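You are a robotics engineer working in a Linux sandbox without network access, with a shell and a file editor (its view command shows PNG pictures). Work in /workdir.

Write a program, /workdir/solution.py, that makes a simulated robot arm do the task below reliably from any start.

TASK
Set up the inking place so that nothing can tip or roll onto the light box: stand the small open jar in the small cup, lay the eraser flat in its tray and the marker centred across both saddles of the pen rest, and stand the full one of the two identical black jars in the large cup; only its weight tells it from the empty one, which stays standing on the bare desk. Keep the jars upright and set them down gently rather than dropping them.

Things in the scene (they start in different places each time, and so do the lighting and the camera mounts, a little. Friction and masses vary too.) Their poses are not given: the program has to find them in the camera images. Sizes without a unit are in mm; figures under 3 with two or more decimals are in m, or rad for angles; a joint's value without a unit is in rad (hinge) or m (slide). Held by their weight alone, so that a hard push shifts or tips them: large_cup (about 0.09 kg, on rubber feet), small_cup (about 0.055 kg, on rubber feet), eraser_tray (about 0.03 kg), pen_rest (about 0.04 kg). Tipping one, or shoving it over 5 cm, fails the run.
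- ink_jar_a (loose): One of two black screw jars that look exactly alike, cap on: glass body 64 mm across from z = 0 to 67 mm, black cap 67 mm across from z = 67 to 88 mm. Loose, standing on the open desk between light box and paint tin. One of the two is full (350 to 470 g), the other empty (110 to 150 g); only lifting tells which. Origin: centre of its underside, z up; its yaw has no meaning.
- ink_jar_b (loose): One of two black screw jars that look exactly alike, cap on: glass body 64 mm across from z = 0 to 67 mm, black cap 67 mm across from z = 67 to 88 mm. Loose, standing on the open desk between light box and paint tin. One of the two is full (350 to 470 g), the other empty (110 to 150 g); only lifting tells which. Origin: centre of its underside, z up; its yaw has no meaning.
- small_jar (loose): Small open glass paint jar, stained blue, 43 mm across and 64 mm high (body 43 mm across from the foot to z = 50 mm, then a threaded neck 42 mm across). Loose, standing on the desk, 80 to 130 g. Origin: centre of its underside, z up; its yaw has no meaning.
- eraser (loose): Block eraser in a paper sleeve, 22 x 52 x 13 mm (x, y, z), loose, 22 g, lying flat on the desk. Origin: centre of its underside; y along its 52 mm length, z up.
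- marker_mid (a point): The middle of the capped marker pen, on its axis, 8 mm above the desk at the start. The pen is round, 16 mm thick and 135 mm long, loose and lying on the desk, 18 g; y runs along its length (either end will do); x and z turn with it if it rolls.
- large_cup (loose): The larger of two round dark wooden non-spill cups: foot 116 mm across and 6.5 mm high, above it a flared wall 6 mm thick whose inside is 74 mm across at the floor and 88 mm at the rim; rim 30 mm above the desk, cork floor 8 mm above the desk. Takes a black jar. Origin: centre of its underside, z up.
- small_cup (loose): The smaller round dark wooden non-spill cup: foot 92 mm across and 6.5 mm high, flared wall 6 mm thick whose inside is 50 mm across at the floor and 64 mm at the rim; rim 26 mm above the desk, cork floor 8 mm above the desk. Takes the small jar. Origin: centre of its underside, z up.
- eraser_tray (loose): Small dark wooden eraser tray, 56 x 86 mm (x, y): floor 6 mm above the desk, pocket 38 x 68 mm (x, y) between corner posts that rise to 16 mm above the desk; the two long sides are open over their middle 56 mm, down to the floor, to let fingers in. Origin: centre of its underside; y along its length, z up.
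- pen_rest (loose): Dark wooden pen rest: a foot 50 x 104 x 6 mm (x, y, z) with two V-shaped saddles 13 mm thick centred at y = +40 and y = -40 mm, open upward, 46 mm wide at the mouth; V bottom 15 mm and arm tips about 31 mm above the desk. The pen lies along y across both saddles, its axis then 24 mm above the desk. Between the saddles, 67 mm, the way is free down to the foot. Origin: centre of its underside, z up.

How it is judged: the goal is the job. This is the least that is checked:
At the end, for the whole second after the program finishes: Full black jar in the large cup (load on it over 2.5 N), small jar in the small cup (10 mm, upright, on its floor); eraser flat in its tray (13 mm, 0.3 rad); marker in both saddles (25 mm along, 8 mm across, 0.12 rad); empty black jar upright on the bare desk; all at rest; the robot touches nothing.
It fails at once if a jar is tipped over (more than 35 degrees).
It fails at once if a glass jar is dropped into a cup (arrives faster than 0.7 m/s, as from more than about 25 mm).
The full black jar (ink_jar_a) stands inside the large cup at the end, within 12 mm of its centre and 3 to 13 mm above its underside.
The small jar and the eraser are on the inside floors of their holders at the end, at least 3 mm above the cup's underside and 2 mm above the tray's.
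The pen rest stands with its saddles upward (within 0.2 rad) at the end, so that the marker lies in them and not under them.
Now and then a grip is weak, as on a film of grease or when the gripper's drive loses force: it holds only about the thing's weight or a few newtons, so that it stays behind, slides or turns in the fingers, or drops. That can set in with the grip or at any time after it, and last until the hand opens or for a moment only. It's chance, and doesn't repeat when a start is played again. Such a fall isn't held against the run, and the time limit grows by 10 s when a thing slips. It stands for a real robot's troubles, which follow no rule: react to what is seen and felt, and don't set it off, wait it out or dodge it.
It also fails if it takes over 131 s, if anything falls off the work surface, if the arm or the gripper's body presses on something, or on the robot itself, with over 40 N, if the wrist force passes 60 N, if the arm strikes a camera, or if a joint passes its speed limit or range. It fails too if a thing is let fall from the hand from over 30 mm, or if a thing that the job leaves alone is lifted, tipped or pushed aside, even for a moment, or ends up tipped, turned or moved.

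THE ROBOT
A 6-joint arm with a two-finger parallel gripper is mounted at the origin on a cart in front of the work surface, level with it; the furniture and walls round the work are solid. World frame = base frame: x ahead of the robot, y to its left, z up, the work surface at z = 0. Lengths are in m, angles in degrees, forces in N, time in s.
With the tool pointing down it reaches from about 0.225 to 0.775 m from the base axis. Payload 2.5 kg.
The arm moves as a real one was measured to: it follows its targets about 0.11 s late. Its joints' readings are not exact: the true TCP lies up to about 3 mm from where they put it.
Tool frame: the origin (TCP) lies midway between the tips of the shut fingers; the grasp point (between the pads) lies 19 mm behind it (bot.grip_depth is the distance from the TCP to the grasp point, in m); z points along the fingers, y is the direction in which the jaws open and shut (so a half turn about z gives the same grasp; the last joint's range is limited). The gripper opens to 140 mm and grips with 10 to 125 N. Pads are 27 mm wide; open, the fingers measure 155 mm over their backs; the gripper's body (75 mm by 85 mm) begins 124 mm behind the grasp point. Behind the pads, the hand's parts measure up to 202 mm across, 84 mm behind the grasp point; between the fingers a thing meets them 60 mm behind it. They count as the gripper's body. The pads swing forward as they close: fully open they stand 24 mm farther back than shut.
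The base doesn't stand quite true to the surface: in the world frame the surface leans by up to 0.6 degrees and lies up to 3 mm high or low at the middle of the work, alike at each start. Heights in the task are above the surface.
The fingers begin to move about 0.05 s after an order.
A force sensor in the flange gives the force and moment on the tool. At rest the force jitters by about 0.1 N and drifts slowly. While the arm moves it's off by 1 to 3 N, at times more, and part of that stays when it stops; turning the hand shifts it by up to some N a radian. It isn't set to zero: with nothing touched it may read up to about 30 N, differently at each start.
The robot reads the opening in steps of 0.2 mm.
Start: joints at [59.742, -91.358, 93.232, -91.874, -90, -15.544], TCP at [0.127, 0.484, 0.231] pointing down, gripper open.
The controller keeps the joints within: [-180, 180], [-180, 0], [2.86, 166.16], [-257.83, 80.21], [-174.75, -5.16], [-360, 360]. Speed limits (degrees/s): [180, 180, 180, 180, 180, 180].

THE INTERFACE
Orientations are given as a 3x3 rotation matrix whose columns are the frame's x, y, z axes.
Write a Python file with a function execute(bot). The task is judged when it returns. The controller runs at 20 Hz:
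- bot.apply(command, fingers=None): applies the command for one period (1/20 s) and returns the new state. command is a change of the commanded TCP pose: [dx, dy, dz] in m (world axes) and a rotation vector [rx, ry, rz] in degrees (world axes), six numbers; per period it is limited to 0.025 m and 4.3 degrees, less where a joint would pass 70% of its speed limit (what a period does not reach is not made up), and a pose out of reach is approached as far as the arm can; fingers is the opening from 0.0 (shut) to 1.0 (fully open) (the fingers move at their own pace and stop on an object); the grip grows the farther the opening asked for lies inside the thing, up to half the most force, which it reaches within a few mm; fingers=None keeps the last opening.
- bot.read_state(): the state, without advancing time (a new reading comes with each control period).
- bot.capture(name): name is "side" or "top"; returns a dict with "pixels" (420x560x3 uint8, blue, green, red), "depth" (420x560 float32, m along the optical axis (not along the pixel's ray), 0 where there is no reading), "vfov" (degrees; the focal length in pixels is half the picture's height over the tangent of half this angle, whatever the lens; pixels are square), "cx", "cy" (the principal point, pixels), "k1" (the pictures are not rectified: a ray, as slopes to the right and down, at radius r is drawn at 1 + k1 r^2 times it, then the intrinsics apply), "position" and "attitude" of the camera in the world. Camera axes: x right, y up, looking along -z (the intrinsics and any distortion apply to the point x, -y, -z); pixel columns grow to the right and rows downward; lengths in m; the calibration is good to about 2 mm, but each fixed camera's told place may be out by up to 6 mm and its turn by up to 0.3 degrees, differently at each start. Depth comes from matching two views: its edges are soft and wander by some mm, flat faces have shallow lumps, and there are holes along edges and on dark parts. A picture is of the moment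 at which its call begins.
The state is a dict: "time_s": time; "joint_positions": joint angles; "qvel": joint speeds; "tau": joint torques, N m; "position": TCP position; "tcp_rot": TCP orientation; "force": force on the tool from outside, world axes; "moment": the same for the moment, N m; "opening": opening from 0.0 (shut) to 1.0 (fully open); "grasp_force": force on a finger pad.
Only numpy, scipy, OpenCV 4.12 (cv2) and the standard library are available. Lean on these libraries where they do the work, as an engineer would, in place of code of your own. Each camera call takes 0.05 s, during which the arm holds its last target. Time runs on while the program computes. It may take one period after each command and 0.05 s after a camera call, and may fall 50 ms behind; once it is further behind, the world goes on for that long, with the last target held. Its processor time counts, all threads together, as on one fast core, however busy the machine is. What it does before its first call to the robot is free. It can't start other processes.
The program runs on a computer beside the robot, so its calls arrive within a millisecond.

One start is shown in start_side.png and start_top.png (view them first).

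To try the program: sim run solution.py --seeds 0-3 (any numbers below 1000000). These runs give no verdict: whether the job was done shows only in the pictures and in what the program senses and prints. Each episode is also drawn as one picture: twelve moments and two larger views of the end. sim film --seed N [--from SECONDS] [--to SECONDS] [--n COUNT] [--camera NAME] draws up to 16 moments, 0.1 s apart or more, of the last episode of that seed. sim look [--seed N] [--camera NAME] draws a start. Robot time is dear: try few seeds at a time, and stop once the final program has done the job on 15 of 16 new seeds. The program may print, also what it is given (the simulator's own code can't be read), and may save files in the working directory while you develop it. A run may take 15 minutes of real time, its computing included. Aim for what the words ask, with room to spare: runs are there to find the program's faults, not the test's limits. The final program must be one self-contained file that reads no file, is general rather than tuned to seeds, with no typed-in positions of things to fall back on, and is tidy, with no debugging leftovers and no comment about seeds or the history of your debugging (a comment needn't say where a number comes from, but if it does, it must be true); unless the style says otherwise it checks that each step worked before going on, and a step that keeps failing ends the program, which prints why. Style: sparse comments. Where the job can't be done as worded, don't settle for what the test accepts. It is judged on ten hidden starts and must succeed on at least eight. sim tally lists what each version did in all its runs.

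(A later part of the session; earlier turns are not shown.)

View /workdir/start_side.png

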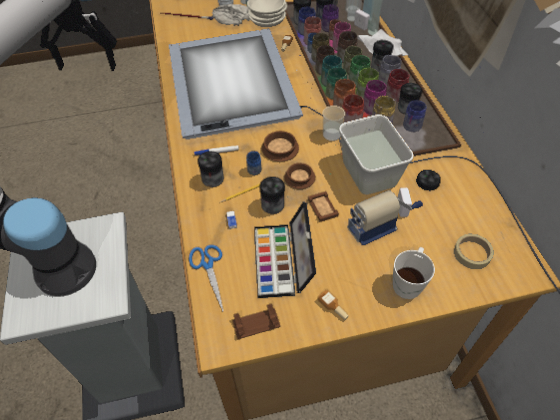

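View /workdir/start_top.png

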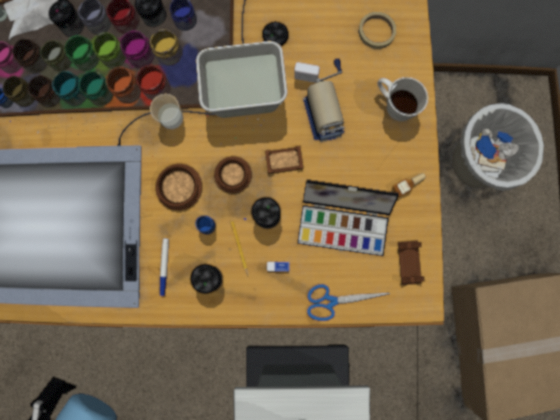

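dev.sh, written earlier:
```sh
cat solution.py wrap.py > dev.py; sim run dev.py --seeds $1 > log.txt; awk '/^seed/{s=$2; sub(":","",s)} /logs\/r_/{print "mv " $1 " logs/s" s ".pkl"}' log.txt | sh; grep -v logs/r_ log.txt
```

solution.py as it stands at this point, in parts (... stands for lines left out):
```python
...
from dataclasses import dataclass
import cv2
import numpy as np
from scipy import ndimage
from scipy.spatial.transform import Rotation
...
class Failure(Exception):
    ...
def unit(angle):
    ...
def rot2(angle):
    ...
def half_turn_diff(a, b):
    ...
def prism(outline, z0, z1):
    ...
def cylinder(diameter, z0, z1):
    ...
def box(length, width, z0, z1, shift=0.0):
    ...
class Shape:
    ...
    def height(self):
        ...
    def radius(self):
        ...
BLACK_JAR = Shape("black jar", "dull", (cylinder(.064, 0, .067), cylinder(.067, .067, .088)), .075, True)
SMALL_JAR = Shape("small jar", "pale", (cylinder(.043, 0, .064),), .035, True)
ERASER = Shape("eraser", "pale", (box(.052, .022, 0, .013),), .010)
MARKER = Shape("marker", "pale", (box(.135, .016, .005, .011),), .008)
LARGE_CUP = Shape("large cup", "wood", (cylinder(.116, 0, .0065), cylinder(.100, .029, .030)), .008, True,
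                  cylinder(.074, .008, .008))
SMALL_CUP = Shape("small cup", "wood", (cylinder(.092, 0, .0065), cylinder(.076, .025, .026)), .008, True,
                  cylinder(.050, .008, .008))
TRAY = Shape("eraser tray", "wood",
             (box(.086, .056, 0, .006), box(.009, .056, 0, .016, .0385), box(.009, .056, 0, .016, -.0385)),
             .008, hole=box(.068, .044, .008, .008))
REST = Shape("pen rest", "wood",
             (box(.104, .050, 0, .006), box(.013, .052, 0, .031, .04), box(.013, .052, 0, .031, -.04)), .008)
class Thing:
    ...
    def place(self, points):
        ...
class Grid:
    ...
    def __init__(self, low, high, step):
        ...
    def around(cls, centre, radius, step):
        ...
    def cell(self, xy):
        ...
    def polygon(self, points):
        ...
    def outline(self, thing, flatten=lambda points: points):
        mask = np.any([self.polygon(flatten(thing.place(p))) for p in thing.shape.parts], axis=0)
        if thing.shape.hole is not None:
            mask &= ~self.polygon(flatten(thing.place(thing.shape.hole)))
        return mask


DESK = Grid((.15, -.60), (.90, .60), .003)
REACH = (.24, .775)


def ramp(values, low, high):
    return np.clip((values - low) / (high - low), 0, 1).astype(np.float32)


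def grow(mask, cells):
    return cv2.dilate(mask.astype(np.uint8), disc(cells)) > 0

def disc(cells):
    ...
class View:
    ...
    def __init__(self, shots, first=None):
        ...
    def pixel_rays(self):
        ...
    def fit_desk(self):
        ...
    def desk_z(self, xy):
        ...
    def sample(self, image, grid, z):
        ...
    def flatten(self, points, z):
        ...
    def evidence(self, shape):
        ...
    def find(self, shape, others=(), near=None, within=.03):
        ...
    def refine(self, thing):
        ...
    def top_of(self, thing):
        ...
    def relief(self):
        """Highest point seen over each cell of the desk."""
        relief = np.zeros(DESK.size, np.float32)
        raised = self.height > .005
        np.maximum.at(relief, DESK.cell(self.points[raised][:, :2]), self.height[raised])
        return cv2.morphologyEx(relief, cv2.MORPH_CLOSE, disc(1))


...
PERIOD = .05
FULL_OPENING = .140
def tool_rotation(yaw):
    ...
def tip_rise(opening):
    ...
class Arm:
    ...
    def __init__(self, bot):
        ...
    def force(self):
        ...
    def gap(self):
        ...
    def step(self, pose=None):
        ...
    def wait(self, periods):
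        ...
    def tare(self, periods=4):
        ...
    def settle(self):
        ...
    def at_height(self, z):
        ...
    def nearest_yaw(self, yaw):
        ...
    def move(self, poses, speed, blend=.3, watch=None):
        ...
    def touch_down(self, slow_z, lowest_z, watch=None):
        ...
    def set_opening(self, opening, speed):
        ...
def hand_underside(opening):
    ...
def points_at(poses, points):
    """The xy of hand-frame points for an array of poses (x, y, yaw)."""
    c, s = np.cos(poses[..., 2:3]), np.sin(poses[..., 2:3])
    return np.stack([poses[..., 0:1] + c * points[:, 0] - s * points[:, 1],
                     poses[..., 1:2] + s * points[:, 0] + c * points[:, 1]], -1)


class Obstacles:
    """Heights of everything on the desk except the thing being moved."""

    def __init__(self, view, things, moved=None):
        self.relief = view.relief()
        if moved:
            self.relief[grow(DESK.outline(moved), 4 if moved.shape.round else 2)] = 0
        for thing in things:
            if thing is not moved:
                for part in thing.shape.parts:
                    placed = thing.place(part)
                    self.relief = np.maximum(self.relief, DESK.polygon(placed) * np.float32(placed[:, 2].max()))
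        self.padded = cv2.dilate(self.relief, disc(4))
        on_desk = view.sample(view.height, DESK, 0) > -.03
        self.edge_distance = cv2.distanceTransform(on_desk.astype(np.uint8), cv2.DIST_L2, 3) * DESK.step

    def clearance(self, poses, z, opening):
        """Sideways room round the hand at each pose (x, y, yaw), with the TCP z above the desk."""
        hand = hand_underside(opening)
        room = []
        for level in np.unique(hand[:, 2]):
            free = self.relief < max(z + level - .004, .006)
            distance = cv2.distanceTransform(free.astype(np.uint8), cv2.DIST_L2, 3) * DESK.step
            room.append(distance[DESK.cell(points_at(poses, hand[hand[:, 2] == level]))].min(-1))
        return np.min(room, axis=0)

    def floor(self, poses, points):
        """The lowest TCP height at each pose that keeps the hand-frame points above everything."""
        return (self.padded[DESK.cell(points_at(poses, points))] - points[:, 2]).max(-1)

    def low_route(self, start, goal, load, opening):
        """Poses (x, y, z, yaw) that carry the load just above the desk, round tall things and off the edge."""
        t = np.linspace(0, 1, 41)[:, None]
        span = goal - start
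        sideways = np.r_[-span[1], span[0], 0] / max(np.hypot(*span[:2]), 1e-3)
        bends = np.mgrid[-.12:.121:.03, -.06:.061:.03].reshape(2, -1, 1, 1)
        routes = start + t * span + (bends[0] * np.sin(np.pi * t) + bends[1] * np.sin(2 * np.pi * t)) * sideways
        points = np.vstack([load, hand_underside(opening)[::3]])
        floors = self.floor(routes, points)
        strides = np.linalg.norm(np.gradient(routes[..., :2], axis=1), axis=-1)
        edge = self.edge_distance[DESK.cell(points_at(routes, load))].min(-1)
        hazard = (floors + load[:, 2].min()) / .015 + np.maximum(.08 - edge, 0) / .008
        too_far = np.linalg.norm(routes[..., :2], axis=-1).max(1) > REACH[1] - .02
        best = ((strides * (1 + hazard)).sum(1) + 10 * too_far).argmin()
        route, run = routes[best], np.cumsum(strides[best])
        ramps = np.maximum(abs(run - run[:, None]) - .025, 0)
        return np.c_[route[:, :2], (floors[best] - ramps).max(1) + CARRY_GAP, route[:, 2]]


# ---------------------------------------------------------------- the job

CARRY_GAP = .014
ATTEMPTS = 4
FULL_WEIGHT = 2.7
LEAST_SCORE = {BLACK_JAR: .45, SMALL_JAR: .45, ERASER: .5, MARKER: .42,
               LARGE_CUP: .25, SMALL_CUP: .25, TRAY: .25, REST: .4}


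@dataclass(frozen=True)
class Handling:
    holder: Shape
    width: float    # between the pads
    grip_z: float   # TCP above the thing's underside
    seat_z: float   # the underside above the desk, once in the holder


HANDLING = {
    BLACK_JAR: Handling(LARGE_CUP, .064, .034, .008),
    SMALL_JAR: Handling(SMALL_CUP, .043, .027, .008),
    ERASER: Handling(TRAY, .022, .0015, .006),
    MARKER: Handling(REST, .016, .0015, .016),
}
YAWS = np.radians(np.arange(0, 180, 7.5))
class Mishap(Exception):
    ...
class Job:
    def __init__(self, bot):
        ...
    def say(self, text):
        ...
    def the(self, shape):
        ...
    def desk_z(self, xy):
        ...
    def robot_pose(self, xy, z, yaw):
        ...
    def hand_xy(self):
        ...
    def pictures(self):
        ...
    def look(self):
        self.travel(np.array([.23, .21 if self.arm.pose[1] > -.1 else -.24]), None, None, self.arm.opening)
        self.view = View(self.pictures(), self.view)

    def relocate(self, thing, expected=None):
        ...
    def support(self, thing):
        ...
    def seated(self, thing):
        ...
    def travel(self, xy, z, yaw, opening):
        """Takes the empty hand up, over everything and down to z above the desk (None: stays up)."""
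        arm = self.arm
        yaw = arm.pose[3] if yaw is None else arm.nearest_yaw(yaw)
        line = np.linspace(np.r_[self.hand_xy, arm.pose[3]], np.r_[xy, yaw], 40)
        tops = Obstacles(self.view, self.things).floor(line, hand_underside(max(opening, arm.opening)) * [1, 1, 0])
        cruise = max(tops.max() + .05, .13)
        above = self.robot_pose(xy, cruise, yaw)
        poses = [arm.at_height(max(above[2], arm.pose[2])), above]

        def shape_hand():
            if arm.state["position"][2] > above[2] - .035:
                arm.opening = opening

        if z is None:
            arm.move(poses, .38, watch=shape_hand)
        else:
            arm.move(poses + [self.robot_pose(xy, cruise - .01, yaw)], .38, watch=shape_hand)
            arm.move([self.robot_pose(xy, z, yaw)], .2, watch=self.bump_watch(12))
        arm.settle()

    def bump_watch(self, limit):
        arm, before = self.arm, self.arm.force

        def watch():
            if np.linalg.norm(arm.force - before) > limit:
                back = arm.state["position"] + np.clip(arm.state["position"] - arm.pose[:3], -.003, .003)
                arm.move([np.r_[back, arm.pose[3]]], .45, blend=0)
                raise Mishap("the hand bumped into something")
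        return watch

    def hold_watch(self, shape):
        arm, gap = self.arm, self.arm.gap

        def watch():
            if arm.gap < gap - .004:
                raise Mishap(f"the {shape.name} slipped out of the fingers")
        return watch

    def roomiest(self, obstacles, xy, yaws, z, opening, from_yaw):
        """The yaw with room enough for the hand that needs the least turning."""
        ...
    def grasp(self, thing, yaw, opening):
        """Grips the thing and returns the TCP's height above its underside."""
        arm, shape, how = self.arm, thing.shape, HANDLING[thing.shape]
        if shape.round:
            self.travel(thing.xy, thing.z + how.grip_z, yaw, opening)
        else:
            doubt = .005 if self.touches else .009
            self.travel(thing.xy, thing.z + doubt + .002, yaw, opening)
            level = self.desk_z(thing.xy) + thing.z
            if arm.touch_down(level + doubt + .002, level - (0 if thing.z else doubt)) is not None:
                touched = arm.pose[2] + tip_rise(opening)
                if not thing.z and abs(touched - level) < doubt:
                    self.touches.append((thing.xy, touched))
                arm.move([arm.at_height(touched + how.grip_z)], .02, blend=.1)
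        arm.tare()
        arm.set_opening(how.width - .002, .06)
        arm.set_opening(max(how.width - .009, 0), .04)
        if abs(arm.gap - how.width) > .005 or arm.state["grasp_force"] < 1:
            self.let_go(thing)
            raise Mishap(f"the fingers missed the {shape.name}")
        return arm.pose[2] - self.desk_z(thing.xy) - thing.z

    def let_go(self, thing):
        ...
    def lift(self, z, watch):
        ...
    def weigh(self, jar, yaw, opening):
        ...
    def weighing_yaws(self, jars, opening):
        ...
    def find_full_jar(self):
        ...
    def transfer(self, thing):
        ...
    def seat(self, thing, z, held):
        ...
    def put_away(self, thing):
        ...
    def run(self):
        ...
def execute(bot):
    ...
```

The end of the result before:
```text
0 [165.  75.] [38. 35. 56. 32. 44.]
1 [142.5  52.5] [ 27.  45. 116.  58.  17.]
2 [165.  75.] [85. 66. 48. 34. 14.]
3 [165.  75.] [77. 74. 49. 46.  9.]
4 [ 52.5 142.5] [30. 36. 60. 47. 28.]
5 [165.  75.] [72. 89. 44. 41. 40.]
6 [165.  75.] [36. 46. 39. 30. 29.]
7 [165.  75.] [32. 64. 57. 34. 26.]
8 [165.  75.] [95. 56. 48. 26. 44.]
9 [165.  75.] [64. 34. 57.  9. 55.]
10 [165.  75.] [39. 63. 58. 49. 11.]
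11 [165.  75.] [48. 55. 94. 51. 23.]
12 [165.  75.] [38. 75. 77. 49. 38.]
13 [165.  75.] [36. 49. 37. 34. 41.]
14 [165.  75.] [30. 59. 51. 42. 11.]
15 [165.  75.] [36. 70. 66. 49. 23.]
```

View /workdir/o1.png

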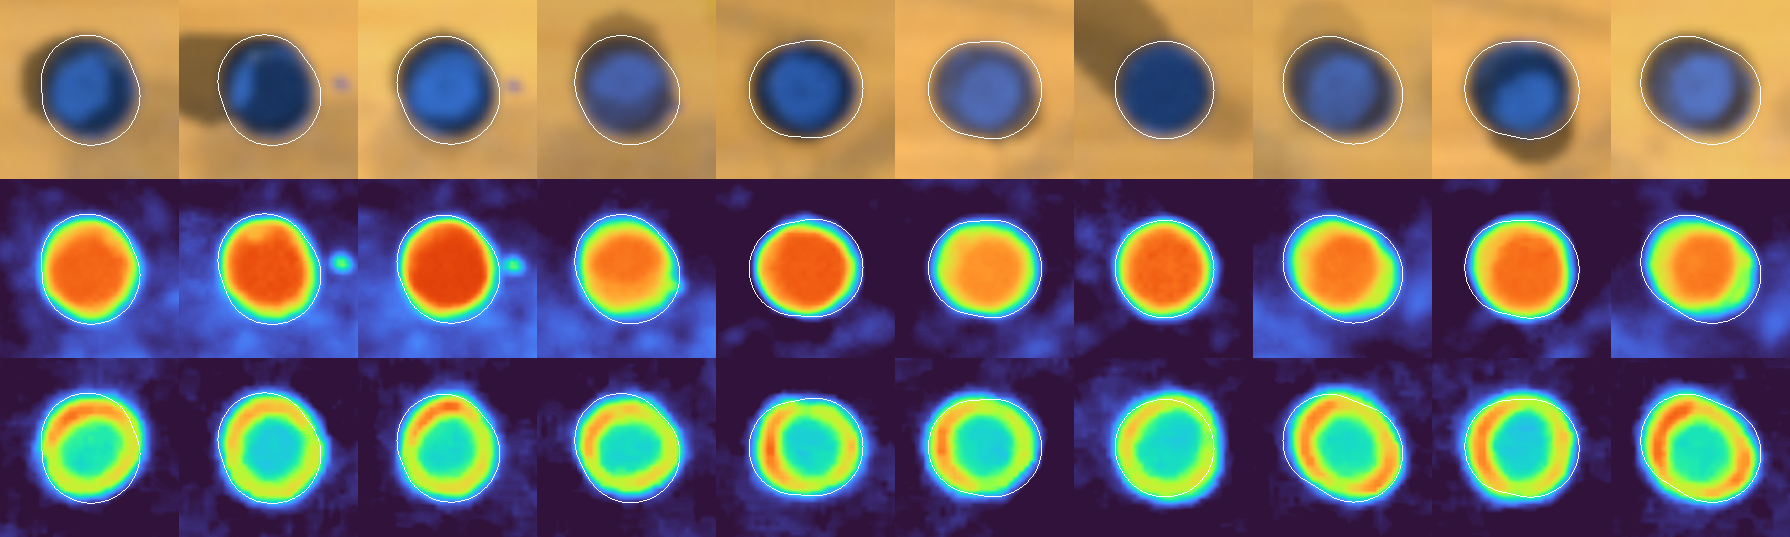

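```bash
cd /workdir; time bash dev.sh 2-3
```

```text
seed 2: stopped at 6.64 s: the force at the wrist passed 60 N (6.64 s, 0.89 s of it while the program computed)
  peaks (forces smoothed over 0.04 s; joint_speed as a share of its limit): {'wrist_N': 92.3, 'joint_speed': 0.7}
  printed:
seed 3: stopped at 6.64 s: the force at the wrist passed 60 N (6.64 s, 0.89 s of it while the program computed)
  peaks (forces smoothed over 0.04 s; joint_speed as a share of its limit): {'wrist_N': 81.01, 'joint_speed': 0.7}
  printed:
seed 2 drawn, picture: /workdir/pics/film_19_2.png
seed 3 drawn, picture: /workdir/pics/film_19_3.png
2 run

real	0m12.751s
user	0m0.031s
sys	0m0.011s
```

View /workdir/pics/film_19_2.png

```bash
cd /workdir; ls logs; cat log.txt
```

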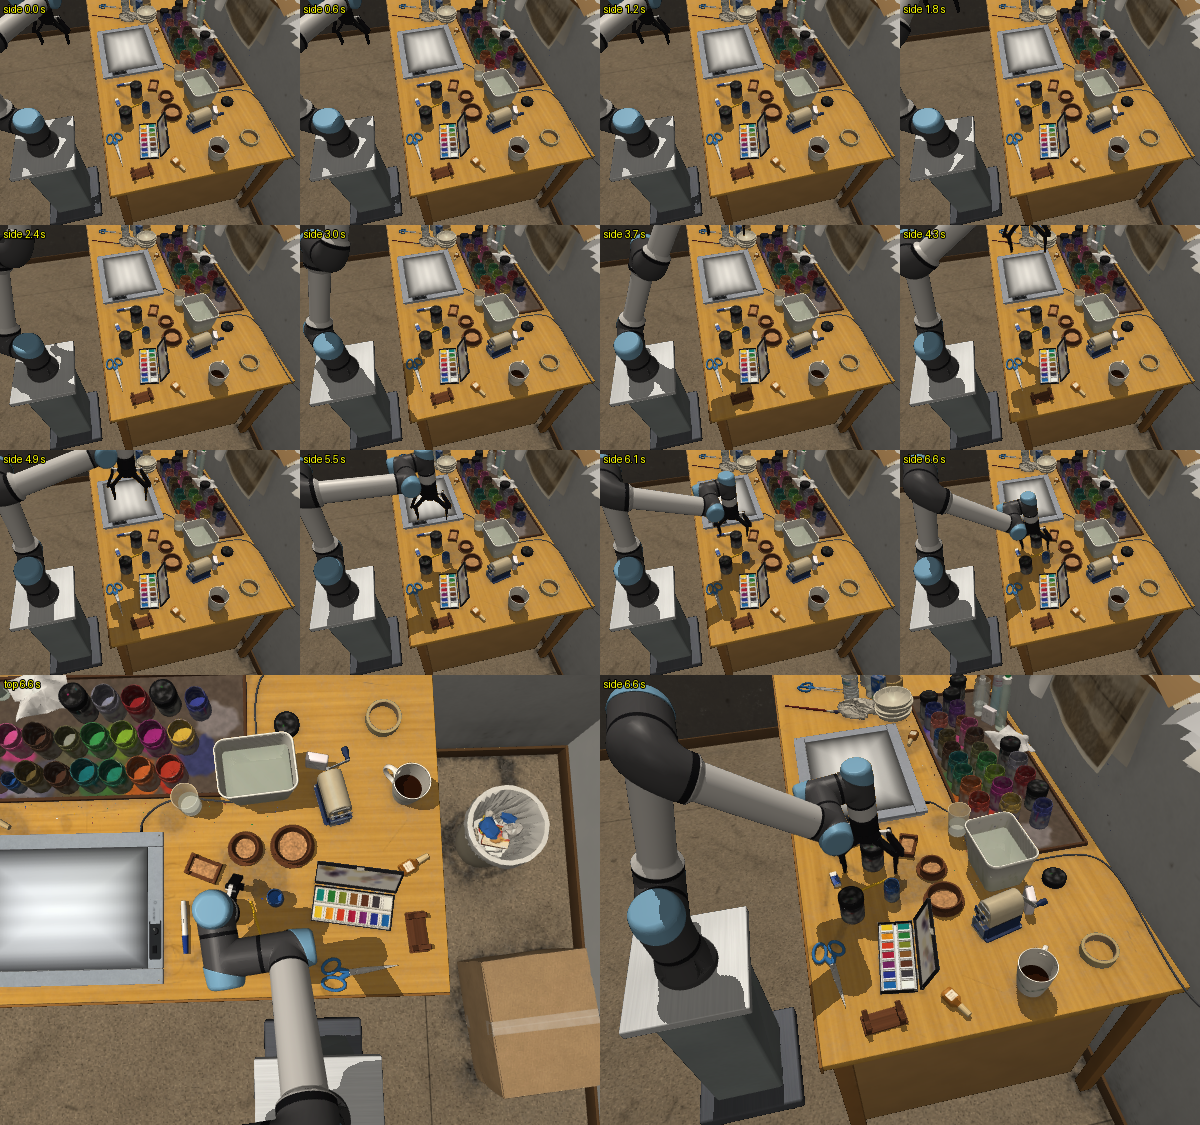

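```text
s2.pkl
s3.pkl
seed 2: stopped at 6.64 s: the force at the wrist passed 60 N (6.64 s, 0.89 s of it while the program computed)
  peaks (forces smoothed over 0.04 s; joint_speed as a share of its limit): {'wrist_N': 92.3, 'joint_speed': 0.7}
  printed:
    logs/r_1799226809337_1294.pkl
seed 3: stopped at 6.64 s: the force at the wrist passed 60 N (6.64 s, 0.89 s of it while the program computed)
  peaks (forces smoothed over 0.04 s; joint_speed as a share of its limit): {'wrist_N': 81.01, 'joint_speed': 0.7}
  printed:
    logs/r_1799226809251_1293.pkl
seed 2 drawn, picture: /workdir/pics/film_19_2.png
seed 3 drawn, picture: /workdir/pics/film_19_3.png
2 run
```

```bash
cd /workdir; python3 - <<'E'
s=open('solution.py').read()
s=s.replace('''        """Highest point seen over each cell of the desk."""''','''        """Highest point seen over each cell of the desk, leaving out the parked arm."""''')
s=s.replace("raised = self.height > .005\n","raised = (self.height > .005) & (self.points[..., 0] > DESK_FRONT) & (self.height < .2)\n")
s=s.replace("REACH = (.24, .775)\n","REACH = (.24, .775)\nPARK_X = .21\nDESK_FRONT = PARK_X + .11\n")
s=s.replace("np.array([.23, .21 if self.arm.pose[1] > -.1 else -.24])","np.array([PARK_X, .24 if self.arm.pose[1] > -.1 else -.26])")
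s=s.replace('''        if z is None:
            arm.move(poses, .38, watch=shape_hand)
        else:
            arm.move(poses + [self.robot_pose(xy, cruise - .01, yaw)], .38, watch=shape_hand)
            arm.move([self.robot_pose(xy, z, yaw)], .2, watch=self.bump_watch(12))
        arm.settle()
''','''        arm.move(poses, .38, watch=shape_hand)
        arm.settle()
        if z is not None:
            arm.move([self.robot_pose(xy, z, yaw)], .2, watch=self.bump_watch(12))
            arm.wait(4)
''')
s=s.replace("DESK_FRONT","CLEAR_OF_ARM")
open('solution.py','w').write(s)
E
time bash dev.sh 2
```

```text
seed 2: ran (71.88 s, 1.38 s of it while the program computed)
  peaks (forces smoothed over 0.04 s; joint_speed as a share of its limit): {'wrist_N': 17.47, 'joint_speed': 0.43}
  printed:
      7.5 s: a black jar weighs 2.1 N
     14.2 s: a black jar weighs 4.1 N
     15.8 s: camera offset [-3.2 -0.4] mm
    room [0.0642729] [75. 75.]
    weight 5.707954601153082
    seat [-0.70621967  0.45028324  5.46686991] 0.0008052630936995486
     28.1 s: black jar lies -1.4, 0.2 mm from the middle of the large cup, top at 95 mm
    room [0.0402153] [75. 75.]
    weight 1.2460009917171302
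    seat [-1.07642539 -0.44998613  4.99552484] 0.0008654304494753115
     39.5 s: small jar lies 0.9, 0.7 mm from the middle of the small cup, top at 36 mm
    room [0.0381087] [189. 155.]
     46.8 s: the fingers missed the eraser
     48.2 s: eraser lies -173.7, 172.1 mm from the middle of the eraser tray, top at 12 mm
    room [0.0381087] [189. 155.]
     54.1 s: the fingers missed the eraser
     55.5 s: eraser lies -173.9, 171.9 mm from the middle of the eraser tray, top at 12 mm
    room [0.0381087] [189. 155.]
     61.5 s: the fingers missed the eraser
     62.9 s: eraser lies -173.8, 171.7 mm from the middle of the eraser tray, top at 12 mm
    room [0.0381087] [189. 155.]
     68.8 s: the fingers missed the eraser
     70.2 s: eraser lies -173.7, 171.4 mm from the middle of the eraser tray, top at 12 mm
    Stopped: cannot get the eraser into the eraser tray
seed 2 drawn, picture: /workdir/pics/film_20_2.png
1 run

real	1m29.983s
user	0m0.027s
sys	0m0.019s
```

```bash
cd /workdir; cat > show.py <<'E'
import pickle,numpy as np,sys
log,pics=pickle.load(open(f'logs/s{sys.argv[1]}.pkl','rb'));a,b=map(float,sys.argv[2:4]);k=int(sys.argv[4]) if len(sys.argv)>4 else 1
np.set_printoptions(precision=1,suppress=True,linewidth=200)
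L=[l for l in log if a<=l['time_s']<=b];f0=L[0]['tcp_rot'].T@L[0]['force'];m0=L[0]['tcp_rot'].T@L[0]['moment']
for l in L[::k]:
    print('%.2f'%l['time_s'],l['position']*1e3,l['force']-l['tcp_rot']@f0,(l['tcp_rot'].T@l['moment']-m0)*100,'%.1f/%.1f %.1f'%(l['opening']*140,l['f']*140,l['grasp_force']))
E
python3 show.py 2 44 46.9
```

```text
44.01 [404.5 194.4   6.2] [-0.  0.  0.] [0. 0. 0.] 44.0/44.0 0.0
44.06 [404.5 194.4   5.9] [-0.1  0.5  0.3] [ 0.6 -0.4  0.1] 44.0/44.0 0.0
44.11 [404.5 194.4   5.5] [0.2 0.6 0. ] [ 0.1 -0.4 -0.4] 44.0/44.0 0.0
44.16 [404.5 194.4   5.2] [ 0.1  0.2 -0.1] [-0.6  0.3  0.4] 44.0/44.0 0.0
44.21 [404.5 194.4   4.8] [ 0.1 -0.  -0.3] [ 0.1 -0.1 -0.3] 44.0/44.0 0.0
44.26 [404.5 194.4   4.5] [ 0.1  0.4 -0.2] [ 1.2  0.6 -0. ] 44.0/44.0 0.0
44.31 [404.5 194.4   4.1] [-0.4  0.1  0.3] [-0.2 -0.4 -0. ] 44.0/44.0 0.0
44.36 [404.5 194.4   3.8] [-0.2  0.4  0.1] [ 0.3 -0.2  0.4] 44.0/44.0 0.0
44.41 [404.5 194.4   3.4] [-0.5  0.4  0.3] [-0.7 -1.1 -0.2] 44.0/44.0 0.0
44.46 [404.5 194.4   3.1] [-0.6  0.2  0.5] [-0.4 -0.2 -0.2] 44.0/44.0 0.0
44.51 [404.5 194.4   2.7] [-0.3  0.1  0.5] [-0.7  0.4  0.6] 44.0/44.0 0.0
44.56 [404.5 194.4   2.4] [-0.9  0.  -0.1] [0.2 0.4 0.5] 44.0/44.0 0.0
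44.61 [404.5 194.4   2.1] [-2.  -0.5  8.5] [87.2 -2.5 -1.7] 44.0/44.0 4.2
44.66 [404.6 194.4   2. ] [-5.2 -0.1 14.6] [205.9  -5.9  -1.7] 44.0/44.0 7.2
44.71 [404.5 194.4   2.2] [-0.5  0.6  0.2] [ 3.   0.2 -0.8] 44.0/44.0 0.0
44.76 [404.5 194.4   2.4] [-0.1  0.6  0.4] [-0.7  0.1 -0.4] 44.0/44.0 0.0
44.81 [404.5 194.4   2.6] [-0.6  0.8  0.1] [-1.2 -0.6 -0.6] 44.0/44.0 0.0
44.86 [404.4 194.4   3.1] [-0.8  0.8 -0.2] [-0.3 -0.5 -1.7] 44.0/44.0 0.0
44.91 [404.4 194.4   3.9] [-0.7  0.1  0. ] [-0.1 -0.2  0.1] 44.0/44.0 0.0
44.96 [404.5 194.4   4.6] [-0.5  0.3  0.2] [-0.4  0.3 -0.6] 44.0/44.0 0.0
45.01 [404.5 194.4   5.1] [-0.8 -0.1  0.4] [-0.1  0.  -0.3] 44.0/44.0 0.0
45.06 [404.5 194.4   5.2] [-0.2  0.5  0.1] [-1.   0.3  0. ] 44.0/44.0 0.0
45.11 [404.5 194.4   5.3] [-0.3  0.5  0. ] [ 0.1 -0.3 -0.1] 44.0/44.0 0.0
45.16 [404.5 194.4   5.3] [-0.3  0.7 -0. ] [ 0.7 -0.1 -0.8] 44.0/41.0 0.0
45.21 [404.5 194.4   5.3] [-0.4  0.8  0.1] [-0.2 -0.1 -0.4] 41.2/38.0 0.0
45.26 [404.5 194.4   5.4] [-0.6  0.5  0.3] [ 0.5 -0.1 -0.7] 38.2/35.0 0.0
45.31 [404.5 194.4   5.3] [-0.5  0.7  0. ] [-0.2 -0.6 -0.5] 35.2/32.0 0.0
45.36 [404.5 194.4   5.4] [-0.4  0.8  0.3] [ 1.   0.6 -0.3] 32.0/29.0 0.0
45.41 [404.5 194.4   5.3] [-0.6  0.9  0.1] [ 0.7 -0.8  0.1] 29.0/26.0 0.0
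45.46 [404.5 194.4   5.3] [-0.2  1.   0.4] [-0.9 -0.  -0.7] 26.1/23.0 0.0
45.51 [404.5 194.4   5.3] [-0.4  0.7  0.1] [ 0.5 -0.5 -0.8] 23.1/20.0 0.0
45.56 [404.5 194.4   5.4] [-1.3  0.2  3.2] [42.6 -2.6 -2.8] 20.4/20.0 9.2
45.61 [404.5 194.4   5.4] [-0.8  0.3  2. ] [26.1 -1.9 -2.5] 20.4/20.0 9.6
45.66 [404.5 194.4   5.4] [-0.7  0.4  2. ] [25.5 -2.3 -1.9] 20.4/20.0 9.7
45.71 [404.5 194.4   5.4] [-1.   0.1  2.2] [25.2 -0.9 -1.4] 20.4/18.0 9.7
45.76 [404.5 194.4   5.5] [-2.3  0.1  5.7] [85.8 -5.7 -2.3] 19.1/16.0 28.7
45.81 [404.5 194.4   5.6] [-3.6 -0.1  8.8] [134.6  -9.4  -3.3] 17.8/14.0 47.6
45.86 [404.6 194.4   5.7] [-4.6 -0.4 10.4] [161.4 -12.5  -3.6] 16.9/13.0 60.9
45.91 [404.6 194.4   5.7] [-4.5 -0.8 10.5] [161.2  -9.2  -3.5] 16.9/13.0 60.9
45.96 [404.6 194.4   5.7] [-4.6 -0.3 10.6] [159.7  -9.7  -3.9] 16.9/13.0 60.9
46.01 [404.6 194.4   5.7] [-4.2 -0.6 10.5] [159.8  -9.5  -4.7] 16.9/13.0 60.9
46.06 [404.6 194.4   5.7] [-4.5 -0.4 10.4] [160.3 -10.   -4.5] 16.9/15.0 60.9
46.11 [404.6 194.4   5.7] [-4.7 -0.8 10.6] [160.1  -9.5  -4.3] 16.9/17.0 60.9
46.16 [404.6 194.4   5.6] [-4.1 -0.9  9.2] [136.5  -8.3  -3.5] 17.4/19.0 52.8
46.21 [404.6 194.4   5.5] [-0.6  0.3  2.9] [26.3 -2.4 -1.3] 19.3/21.0 27.1
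46.26 [404.5 194.4   5.4] [-0.1  0.  -0.1] [ 1.5 -0.1  0.1] 20.9/23.0 1.3
46.31 [404.5 194.4   5.4] [-0.   0.6 -0.3] [0.8 0.5 0.8] 22.9/25.0 0.0
46.36 [404.5 194.4   5.4] [ 0.1  0.4 -0.4] [ 1.1 -0.   0.1] 24.9/26.0 0.0
46.41 [404.5 194.4   5.4] [0.2 0.7 0. ] [ 0.4 -0.3  0. ] 25.9/26.0 0.0
46.46 [404.5 194.4   5.4] [-0.1  0.2 -0.1] [ 0.4 -0.8  0.3] 26.1/26.0 0.0
46.51 [404.5 194.4   5.4] [-0.4  0.7 -0.3] [1.1 0.  0.1] 26.1/26.0 0.0
46.56 [404.5 194.4   5.4] [-0.1  0.3 -0.3] [0.4 0.5 0.4] 26.1/32.0 0.0
46.61 [404.5 194.4   5.3] [-0.1  0.4 -0.2] [ 0.3 -1.1 -1.1] 31.7/36.0 0.0
46.66 [404.5 194.4   5.4] [ 0.2  0.6 -0.1] [ 1.4 -0.3 -0.1] 35.9/36.0 0.0
46.71 [404.5 194.4   5.3] [0.  0.6 0. ] [ 0.8 -0.  -0.7] 36.0/36.0 0.0
46.76 [404.5 194.4   5.4] [-0.1  0.7 -0.1] [ 0.1 -0.6 -0.8] 36.0/36.0 0.0
46.81 [404.4 194.4   5.4] [-0.   0.5 -0.9] [ 0.8 -0.8  0.3] 36.0/36.0 0.0
46.86 [404.2 194.4   6.6] [ 0.   0.3 -1.4] [ 0.8 -0.8 -0.9] 36.0/36.0 0.0
```

```bash
cd /workdir; python3 - <<'E'
s=open('solution.py').read()
s=s.replace('''        arm.set_opening(how.width - .002, .06)
        arm.set_opening(max(how.width - .009, 0), .04)
        if abs(arm.gap - how.width) > .005 or arm.state["grasp_force"] < 1:
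''','''        arm.set_opening(how.width - .003, .06)
        felt = arm.gap
        arm.set_opening(how.width - how.squeeze, .04)
        if abs(felt - how.width) > .005 or arm.state["grasp_force"] < .3:
''')
s=s.replace('''    grip_z: float ''','''    squeeze: float  # how far inside the thing the fingers are sent
    grip_z: float ''')
s=s.replace("LARGE_CUP, .064, .034","LARGE_CUP, .067, .009, .034").replace("SMALL_CUP, .043, .027","SMALL_CUP, .043, .008, .027").replace("TRAY, .022, .0015","TRAY, .022, .007, .0015").replace("REST, .016, .0015","REST, .016, .007, .0015")
s=s.replace("if arm.gap < gap - .004:","if arm.gap < gap - .0015:")
s=s.replace('''        def watch():
            if arm.gap < gap - .0015:''','''        def watch():
            if arm.gap < gap - .001 and arm.state["grasp_force"] < 1:''')
open('solution.py','w').write(s)
E
python3 show.py 2 31.5 34 2; time bash dev.sh 2-5
```

```text
31.50 [550.8  95.6  26.8] [ 0. -0.  0.] [0. 0. 0.] 44.2/41.0 0.0
31.60 [550.9  95.6  27. ] [0.1 0.2 0.9] [ 3.4 -5.9 -0. ] 41.5/41.0 12.5
31.70 [550.9  95.6  27. ] [-0.2  0.5  1.3] [ 2.1 -5.2 -0.1] 41.5/39.0 12.5
31.80 [551.1  95.6  27.3] [-0.7  0.3  4.8] [ -8.9 -31.3  -0.2] 39.2/35.0 58.1
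31.90 [551.1  95.6  27.3] [-0.5  0.3  5.2] [ -8.1 -28.   -0.6] 39.0/34.0 61.2
32.00 [551.2  95.5  27.3] [-0.9  0.3  5.4] [ -8.2 -27.    0.3] 39.0/34.0 61.2
32.10 [551.   95.6  27.4] [ 0.3  0.4 -0.8] [2.  7.7 0.4] 39.0/34.0 61.4
32.20 [550.7  95.6  28.5] [-0.2  0.5 -1.9] [-1.1 -0.1  0.8] 39.0/34.0 61.5
32.30 [550.7  95.6  31.8] [ 0.4  0.5 -1.9] [ 0.4 -0.5 -0.7] 39.0/34.0 61.5
32.40 [550.8  95.6  36.1] [-0.6 -0.2 -1.8] [1.7 0.3 0.3] 39.0/34.0 61.5
32.50 [550.8  95.6  39.2] [-1.  -0.2 -1.2] [0.3 0.  1.5] 39.0/34.0 61.5
32.60 [550.8  95.6  40.5] [-0.7 -0.2 -1.1] [ 0.8 -0.2  0.2] 39.0/34.0 61.5
32.70 [550.8  95.6  40.7] [-0.9  0.1 -1.3] [0.5 0.9 0.9] 39.0/34.0 61.5
32.80 [550.7  95.6  40.8] [-0.9  0.  -1.1] [0.7 1.1 1.3] 39.0/34.0 61.5
32.90 [550.7  95.6  40.8] [-0.6  0.1 -1.6] [0.5 0.4 1. ] 39.0/34.0 61.5
33.00 [551.1  95.8  40.8] [-0.7 -0.3 -1.3] [-6.2 -4.6  0.4] 39.0/34.0 61.5
33.10 [553.7  97.3  40.8] [-1.8 -0.1 -1.8] [-6.1 -5.8  0.9] 39.0/34.0 61.5
33.20 [559.5 100.6  41.4] [-0.6 -0.7 -1.9] [-4.5 -5.5 -0.1] 39.0/34.0 61.5
33.30 [567.9 105.4  44. ] [-0.3 -0.2 -2. ] [-5.5 -5.2  0.2] 39.0/34.0 61.5
33.40 [578.7 111.6  49.1] [-0.6  0.1 -2. ] [ 0.3 -0.2  0.3] 39.0/34.0 61.5
33.50 [590.3 118.2  55.4] [-0.6  0.3 -0.6] [ 0.2 -1.   0.3] 39.0/34.0 61.5
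33.60 [602.2 125.   61.3] [-0.1  0.3 -0.5] [-2.5 -1.7  0.1] 39.0/34.0 61.5
33.70 [614.9 132.2  65.3] [-1.3 -0.  -0.5] [-2.  -1.3  0.7] 39.0/34.0 61.5
33.80 [628.3 139.9  66.6] [-0.2  0.  -0.8] [-0.6 -1.1  0.1] 39.0/34.0 61.5
33.90 [642.  147.8  66.8] [-0.8 -0.1 -1.3] [-0.6  0.2  0.7] 39.0/34.0 61.5
34.00 [655.6 155.6  66.8] [-0.2  0.3 -1.2] [3.4 4.4 0. ] 39.0/34.0 61.5
seed 2: ran (71.45 s, 1.5 s of it while the program computed)
  peaks (forces smoothed over 0.04 s; joint_speed as a share of its limit): {'wrist_N': 11.91, 'joint_speed': 0.43}
  printed:
      7.5 s: a black jar weighs 2.2 N
     14.0 s: a black jar weighs 4.5 N
     15.6 s: camera offset [-3.  -0.4] mm
    room [0.0642729] [75. 75.]
    weight 4.866754043958052
    seat [-0.43853242  0.20472861  4.69616653] 0.008809955775997871
     27.2 s: black jar lies -0.7, 1.2 mm from the middle of the large cup, top at 95 mm
    room [0.0402153] [75. 75.]
    weight 1.439073703527016
    seat [-0.84600837 -0.86715141  4.68448378] 0.0008661012463440226
     38.5 s: small jar lies 0.9, 0.8 mm from the middle of the small cup, top at 36 mm
    room [0.0381087] [189. 155.]
    weight 0.22477138874465438
    seat [-1.2241966   0.07643881  5.76696418] 0.0001773171583435533
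     53.3 s: eraser lies 0.4, -0.9 mm from the middle of the eraser tray, top at 16 mm
    room [0.01719] [92. 94.]
    weight 0.9318667128529249
    seat [-0.56338561  0.22545991  5.52524042] 0.0014492221608398553
     69.7 s: marker lies -0.4, 0.3 mm from the middle of the pen rest, top at 28 mm
     69.7 s: done
seed 3: ran (84.46 s, 1.51 s of it while the program computed)
  peaks (forces smoothed over 0.04 s; joint_speed as a share of its limit): {'wrist_N': 14.4, 'joint_speed': 0.48}
  printed:
      7.2 s: the black jar slid in the fingers
     13.7 s: a black jar weighs 5.0 N
     15.2 s: camera offset [0.8 4.4] mm
     21.4 s: a black jar weighs 1.7 N
     28.1 s: a black jar weighs 4.7 N
     29.7 s: camera offset [1.3 7.2] mm
    room [0.0661056] [165. 165.]
    weight -1.8925728727604436
    seat [-2.93527083  0.80170552 11.29805005] 0.015455361458222412
     41.1 s: black jar lies 0.1, -1.6 mm from the middle of the large cup, top at 94 mm
    room [0.0442179] [165. 165.]
    weight 1.6821404278402323
    seat [-0.94103747 -0.28003735  4.70549955] 0.002005778890818391
     52.5 s: small jar lies -0.9, -0.4 mm from the middle of the small cup, top at 41 mm
    room [0.04584] [212. 187.]
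    weight 0.9709193433552311
    seat [-2.0624903   0.35813261  5.47426638] 0.0010992487478155098
     66.0 s: eraser lies -0.0, 0.1 mm from the middle of the eraser tray, top at 17 mm
    room [0.008595] [92. 86.]
    weight 0.6847827425397373
    seat [-1.11740204  0.36825918  4.42003062] -0.0010923716768227558
     82.6 s: marker lies 0.4, 0.9 mm from the middle of the pen rest, top at 29 mm
     82.6 s: done
seed 4: ran (72.33 s, 1.38 s of it while the program computed)
  peaks (forces smoothed over 0.04 s; joint_speed as a share of its limit): {'wrist_N': 13.71, 'joint_speed': 0.41}
  printed:
      7.5 s: a black jar weighs 2.1 N
     14.0 s: a black jar weighs 4.5 N
     15.3 s: camera offset [ 4.6 -1.3] mm
    room [0.03438] [60. 60.]
    weight 4.188964790614007
    seat [-1.45195977  0.23796956  4.55418466] 0.0019639686075760693
     28.4 s: black jar lies -1.2, -1.7 mm from the middle of the large cup, top at 95 mm
    room [0.0443232] [60. 60.]
    weight 0.8364664542213843
    seat [-1.21793083 -0.27280438  4.98073943] 0.0015673851290167046
     39.5 s: small jar lies 0.4, -1.3 mm from the middle of the small cup, top at 39 mm
    room [0.046809] [171. 165.]
    weight 0.4202478637915779
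    seat [-0.80828717 -0.15430365  4.7497512 ] 0.0012052480064789015
     53.3 s: eraser lies -1.2, 0.1 mm from the middle of the eraser tray, top at 18 mm
    room [0.0340008] [266.  89.]
    weight 0.04337373547061896
    seat [-0.85443332 -0.636978    4.50262954] 0.0004821330330477963
     70.6 s: marker lies 2.7, -0.2 mm from the middle of the pen rest, top at 27 mm
     70.6 s: done
seed 5: ran (74.63 s, 1.57 s of it while the program computed)
  peaks (forces smoothed over 0.04 s; joint_speed as a share of its limit): {'wrist_N': 12.36, 'joint_speed': 0.46}
  printed:
      7.3 s: a black jar weighs 5.0 N
     13.9 s: a black jar weighs 1.6 N
     15.7 s: camera offset [ 0.5 -0.2] mm
    room [0.0872982] [75. 75.]
    weight 3.7047102461107984
    seat [-1.09538024 -0.74496944  5.86489072] 0.0015298212439969136
     27.9 s: black jar lies -0.7, -0.4 mm from the middle of the large cup, top at 96 mm
    room [0.0373503] [75. 75.]
    weight 1.6441518691203225
    seat [-1.60286842 -0.14163553  4.52378948] 0.001292167638252073
     38.7 s: small jar lies 1.5, -0.2 mm from the middle of the small cup, top at 39 mm
    room [0.0385932] [196. 173.]
    weight 0.13791069503760175
    seat [-1.85571104  0.49096495  6.25841273] 0.0010540306049166975
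     56.9 s: eraser lies -2.2, 0.3 mm from the middle of the eraser tray, top at 16 mm
    room [0.0384879] [94. 94.]
    weight 0.18561719600439766
    seat [-0.85154839 -0.21090102  5.51624979] 0.0003762176557529605
     72.8 s: marker lies 1.4, -0.4 mm from the middle of the pen rest, top at 29 mm
     72.8 s: done
seed 2 drawn, picture: /workdir/pics/film_24_2.png
seed 3 drawn, picture: /workdir/pics/film_24_3.png
seed 4 drawn, picture: /workdir/pics/film_24_4.png
seed 5 drawn, picture: /workdir/pics/film_24_5.png
4 run

real	2m6.197s
user	0m0.026s
sys	0m0.026s
```

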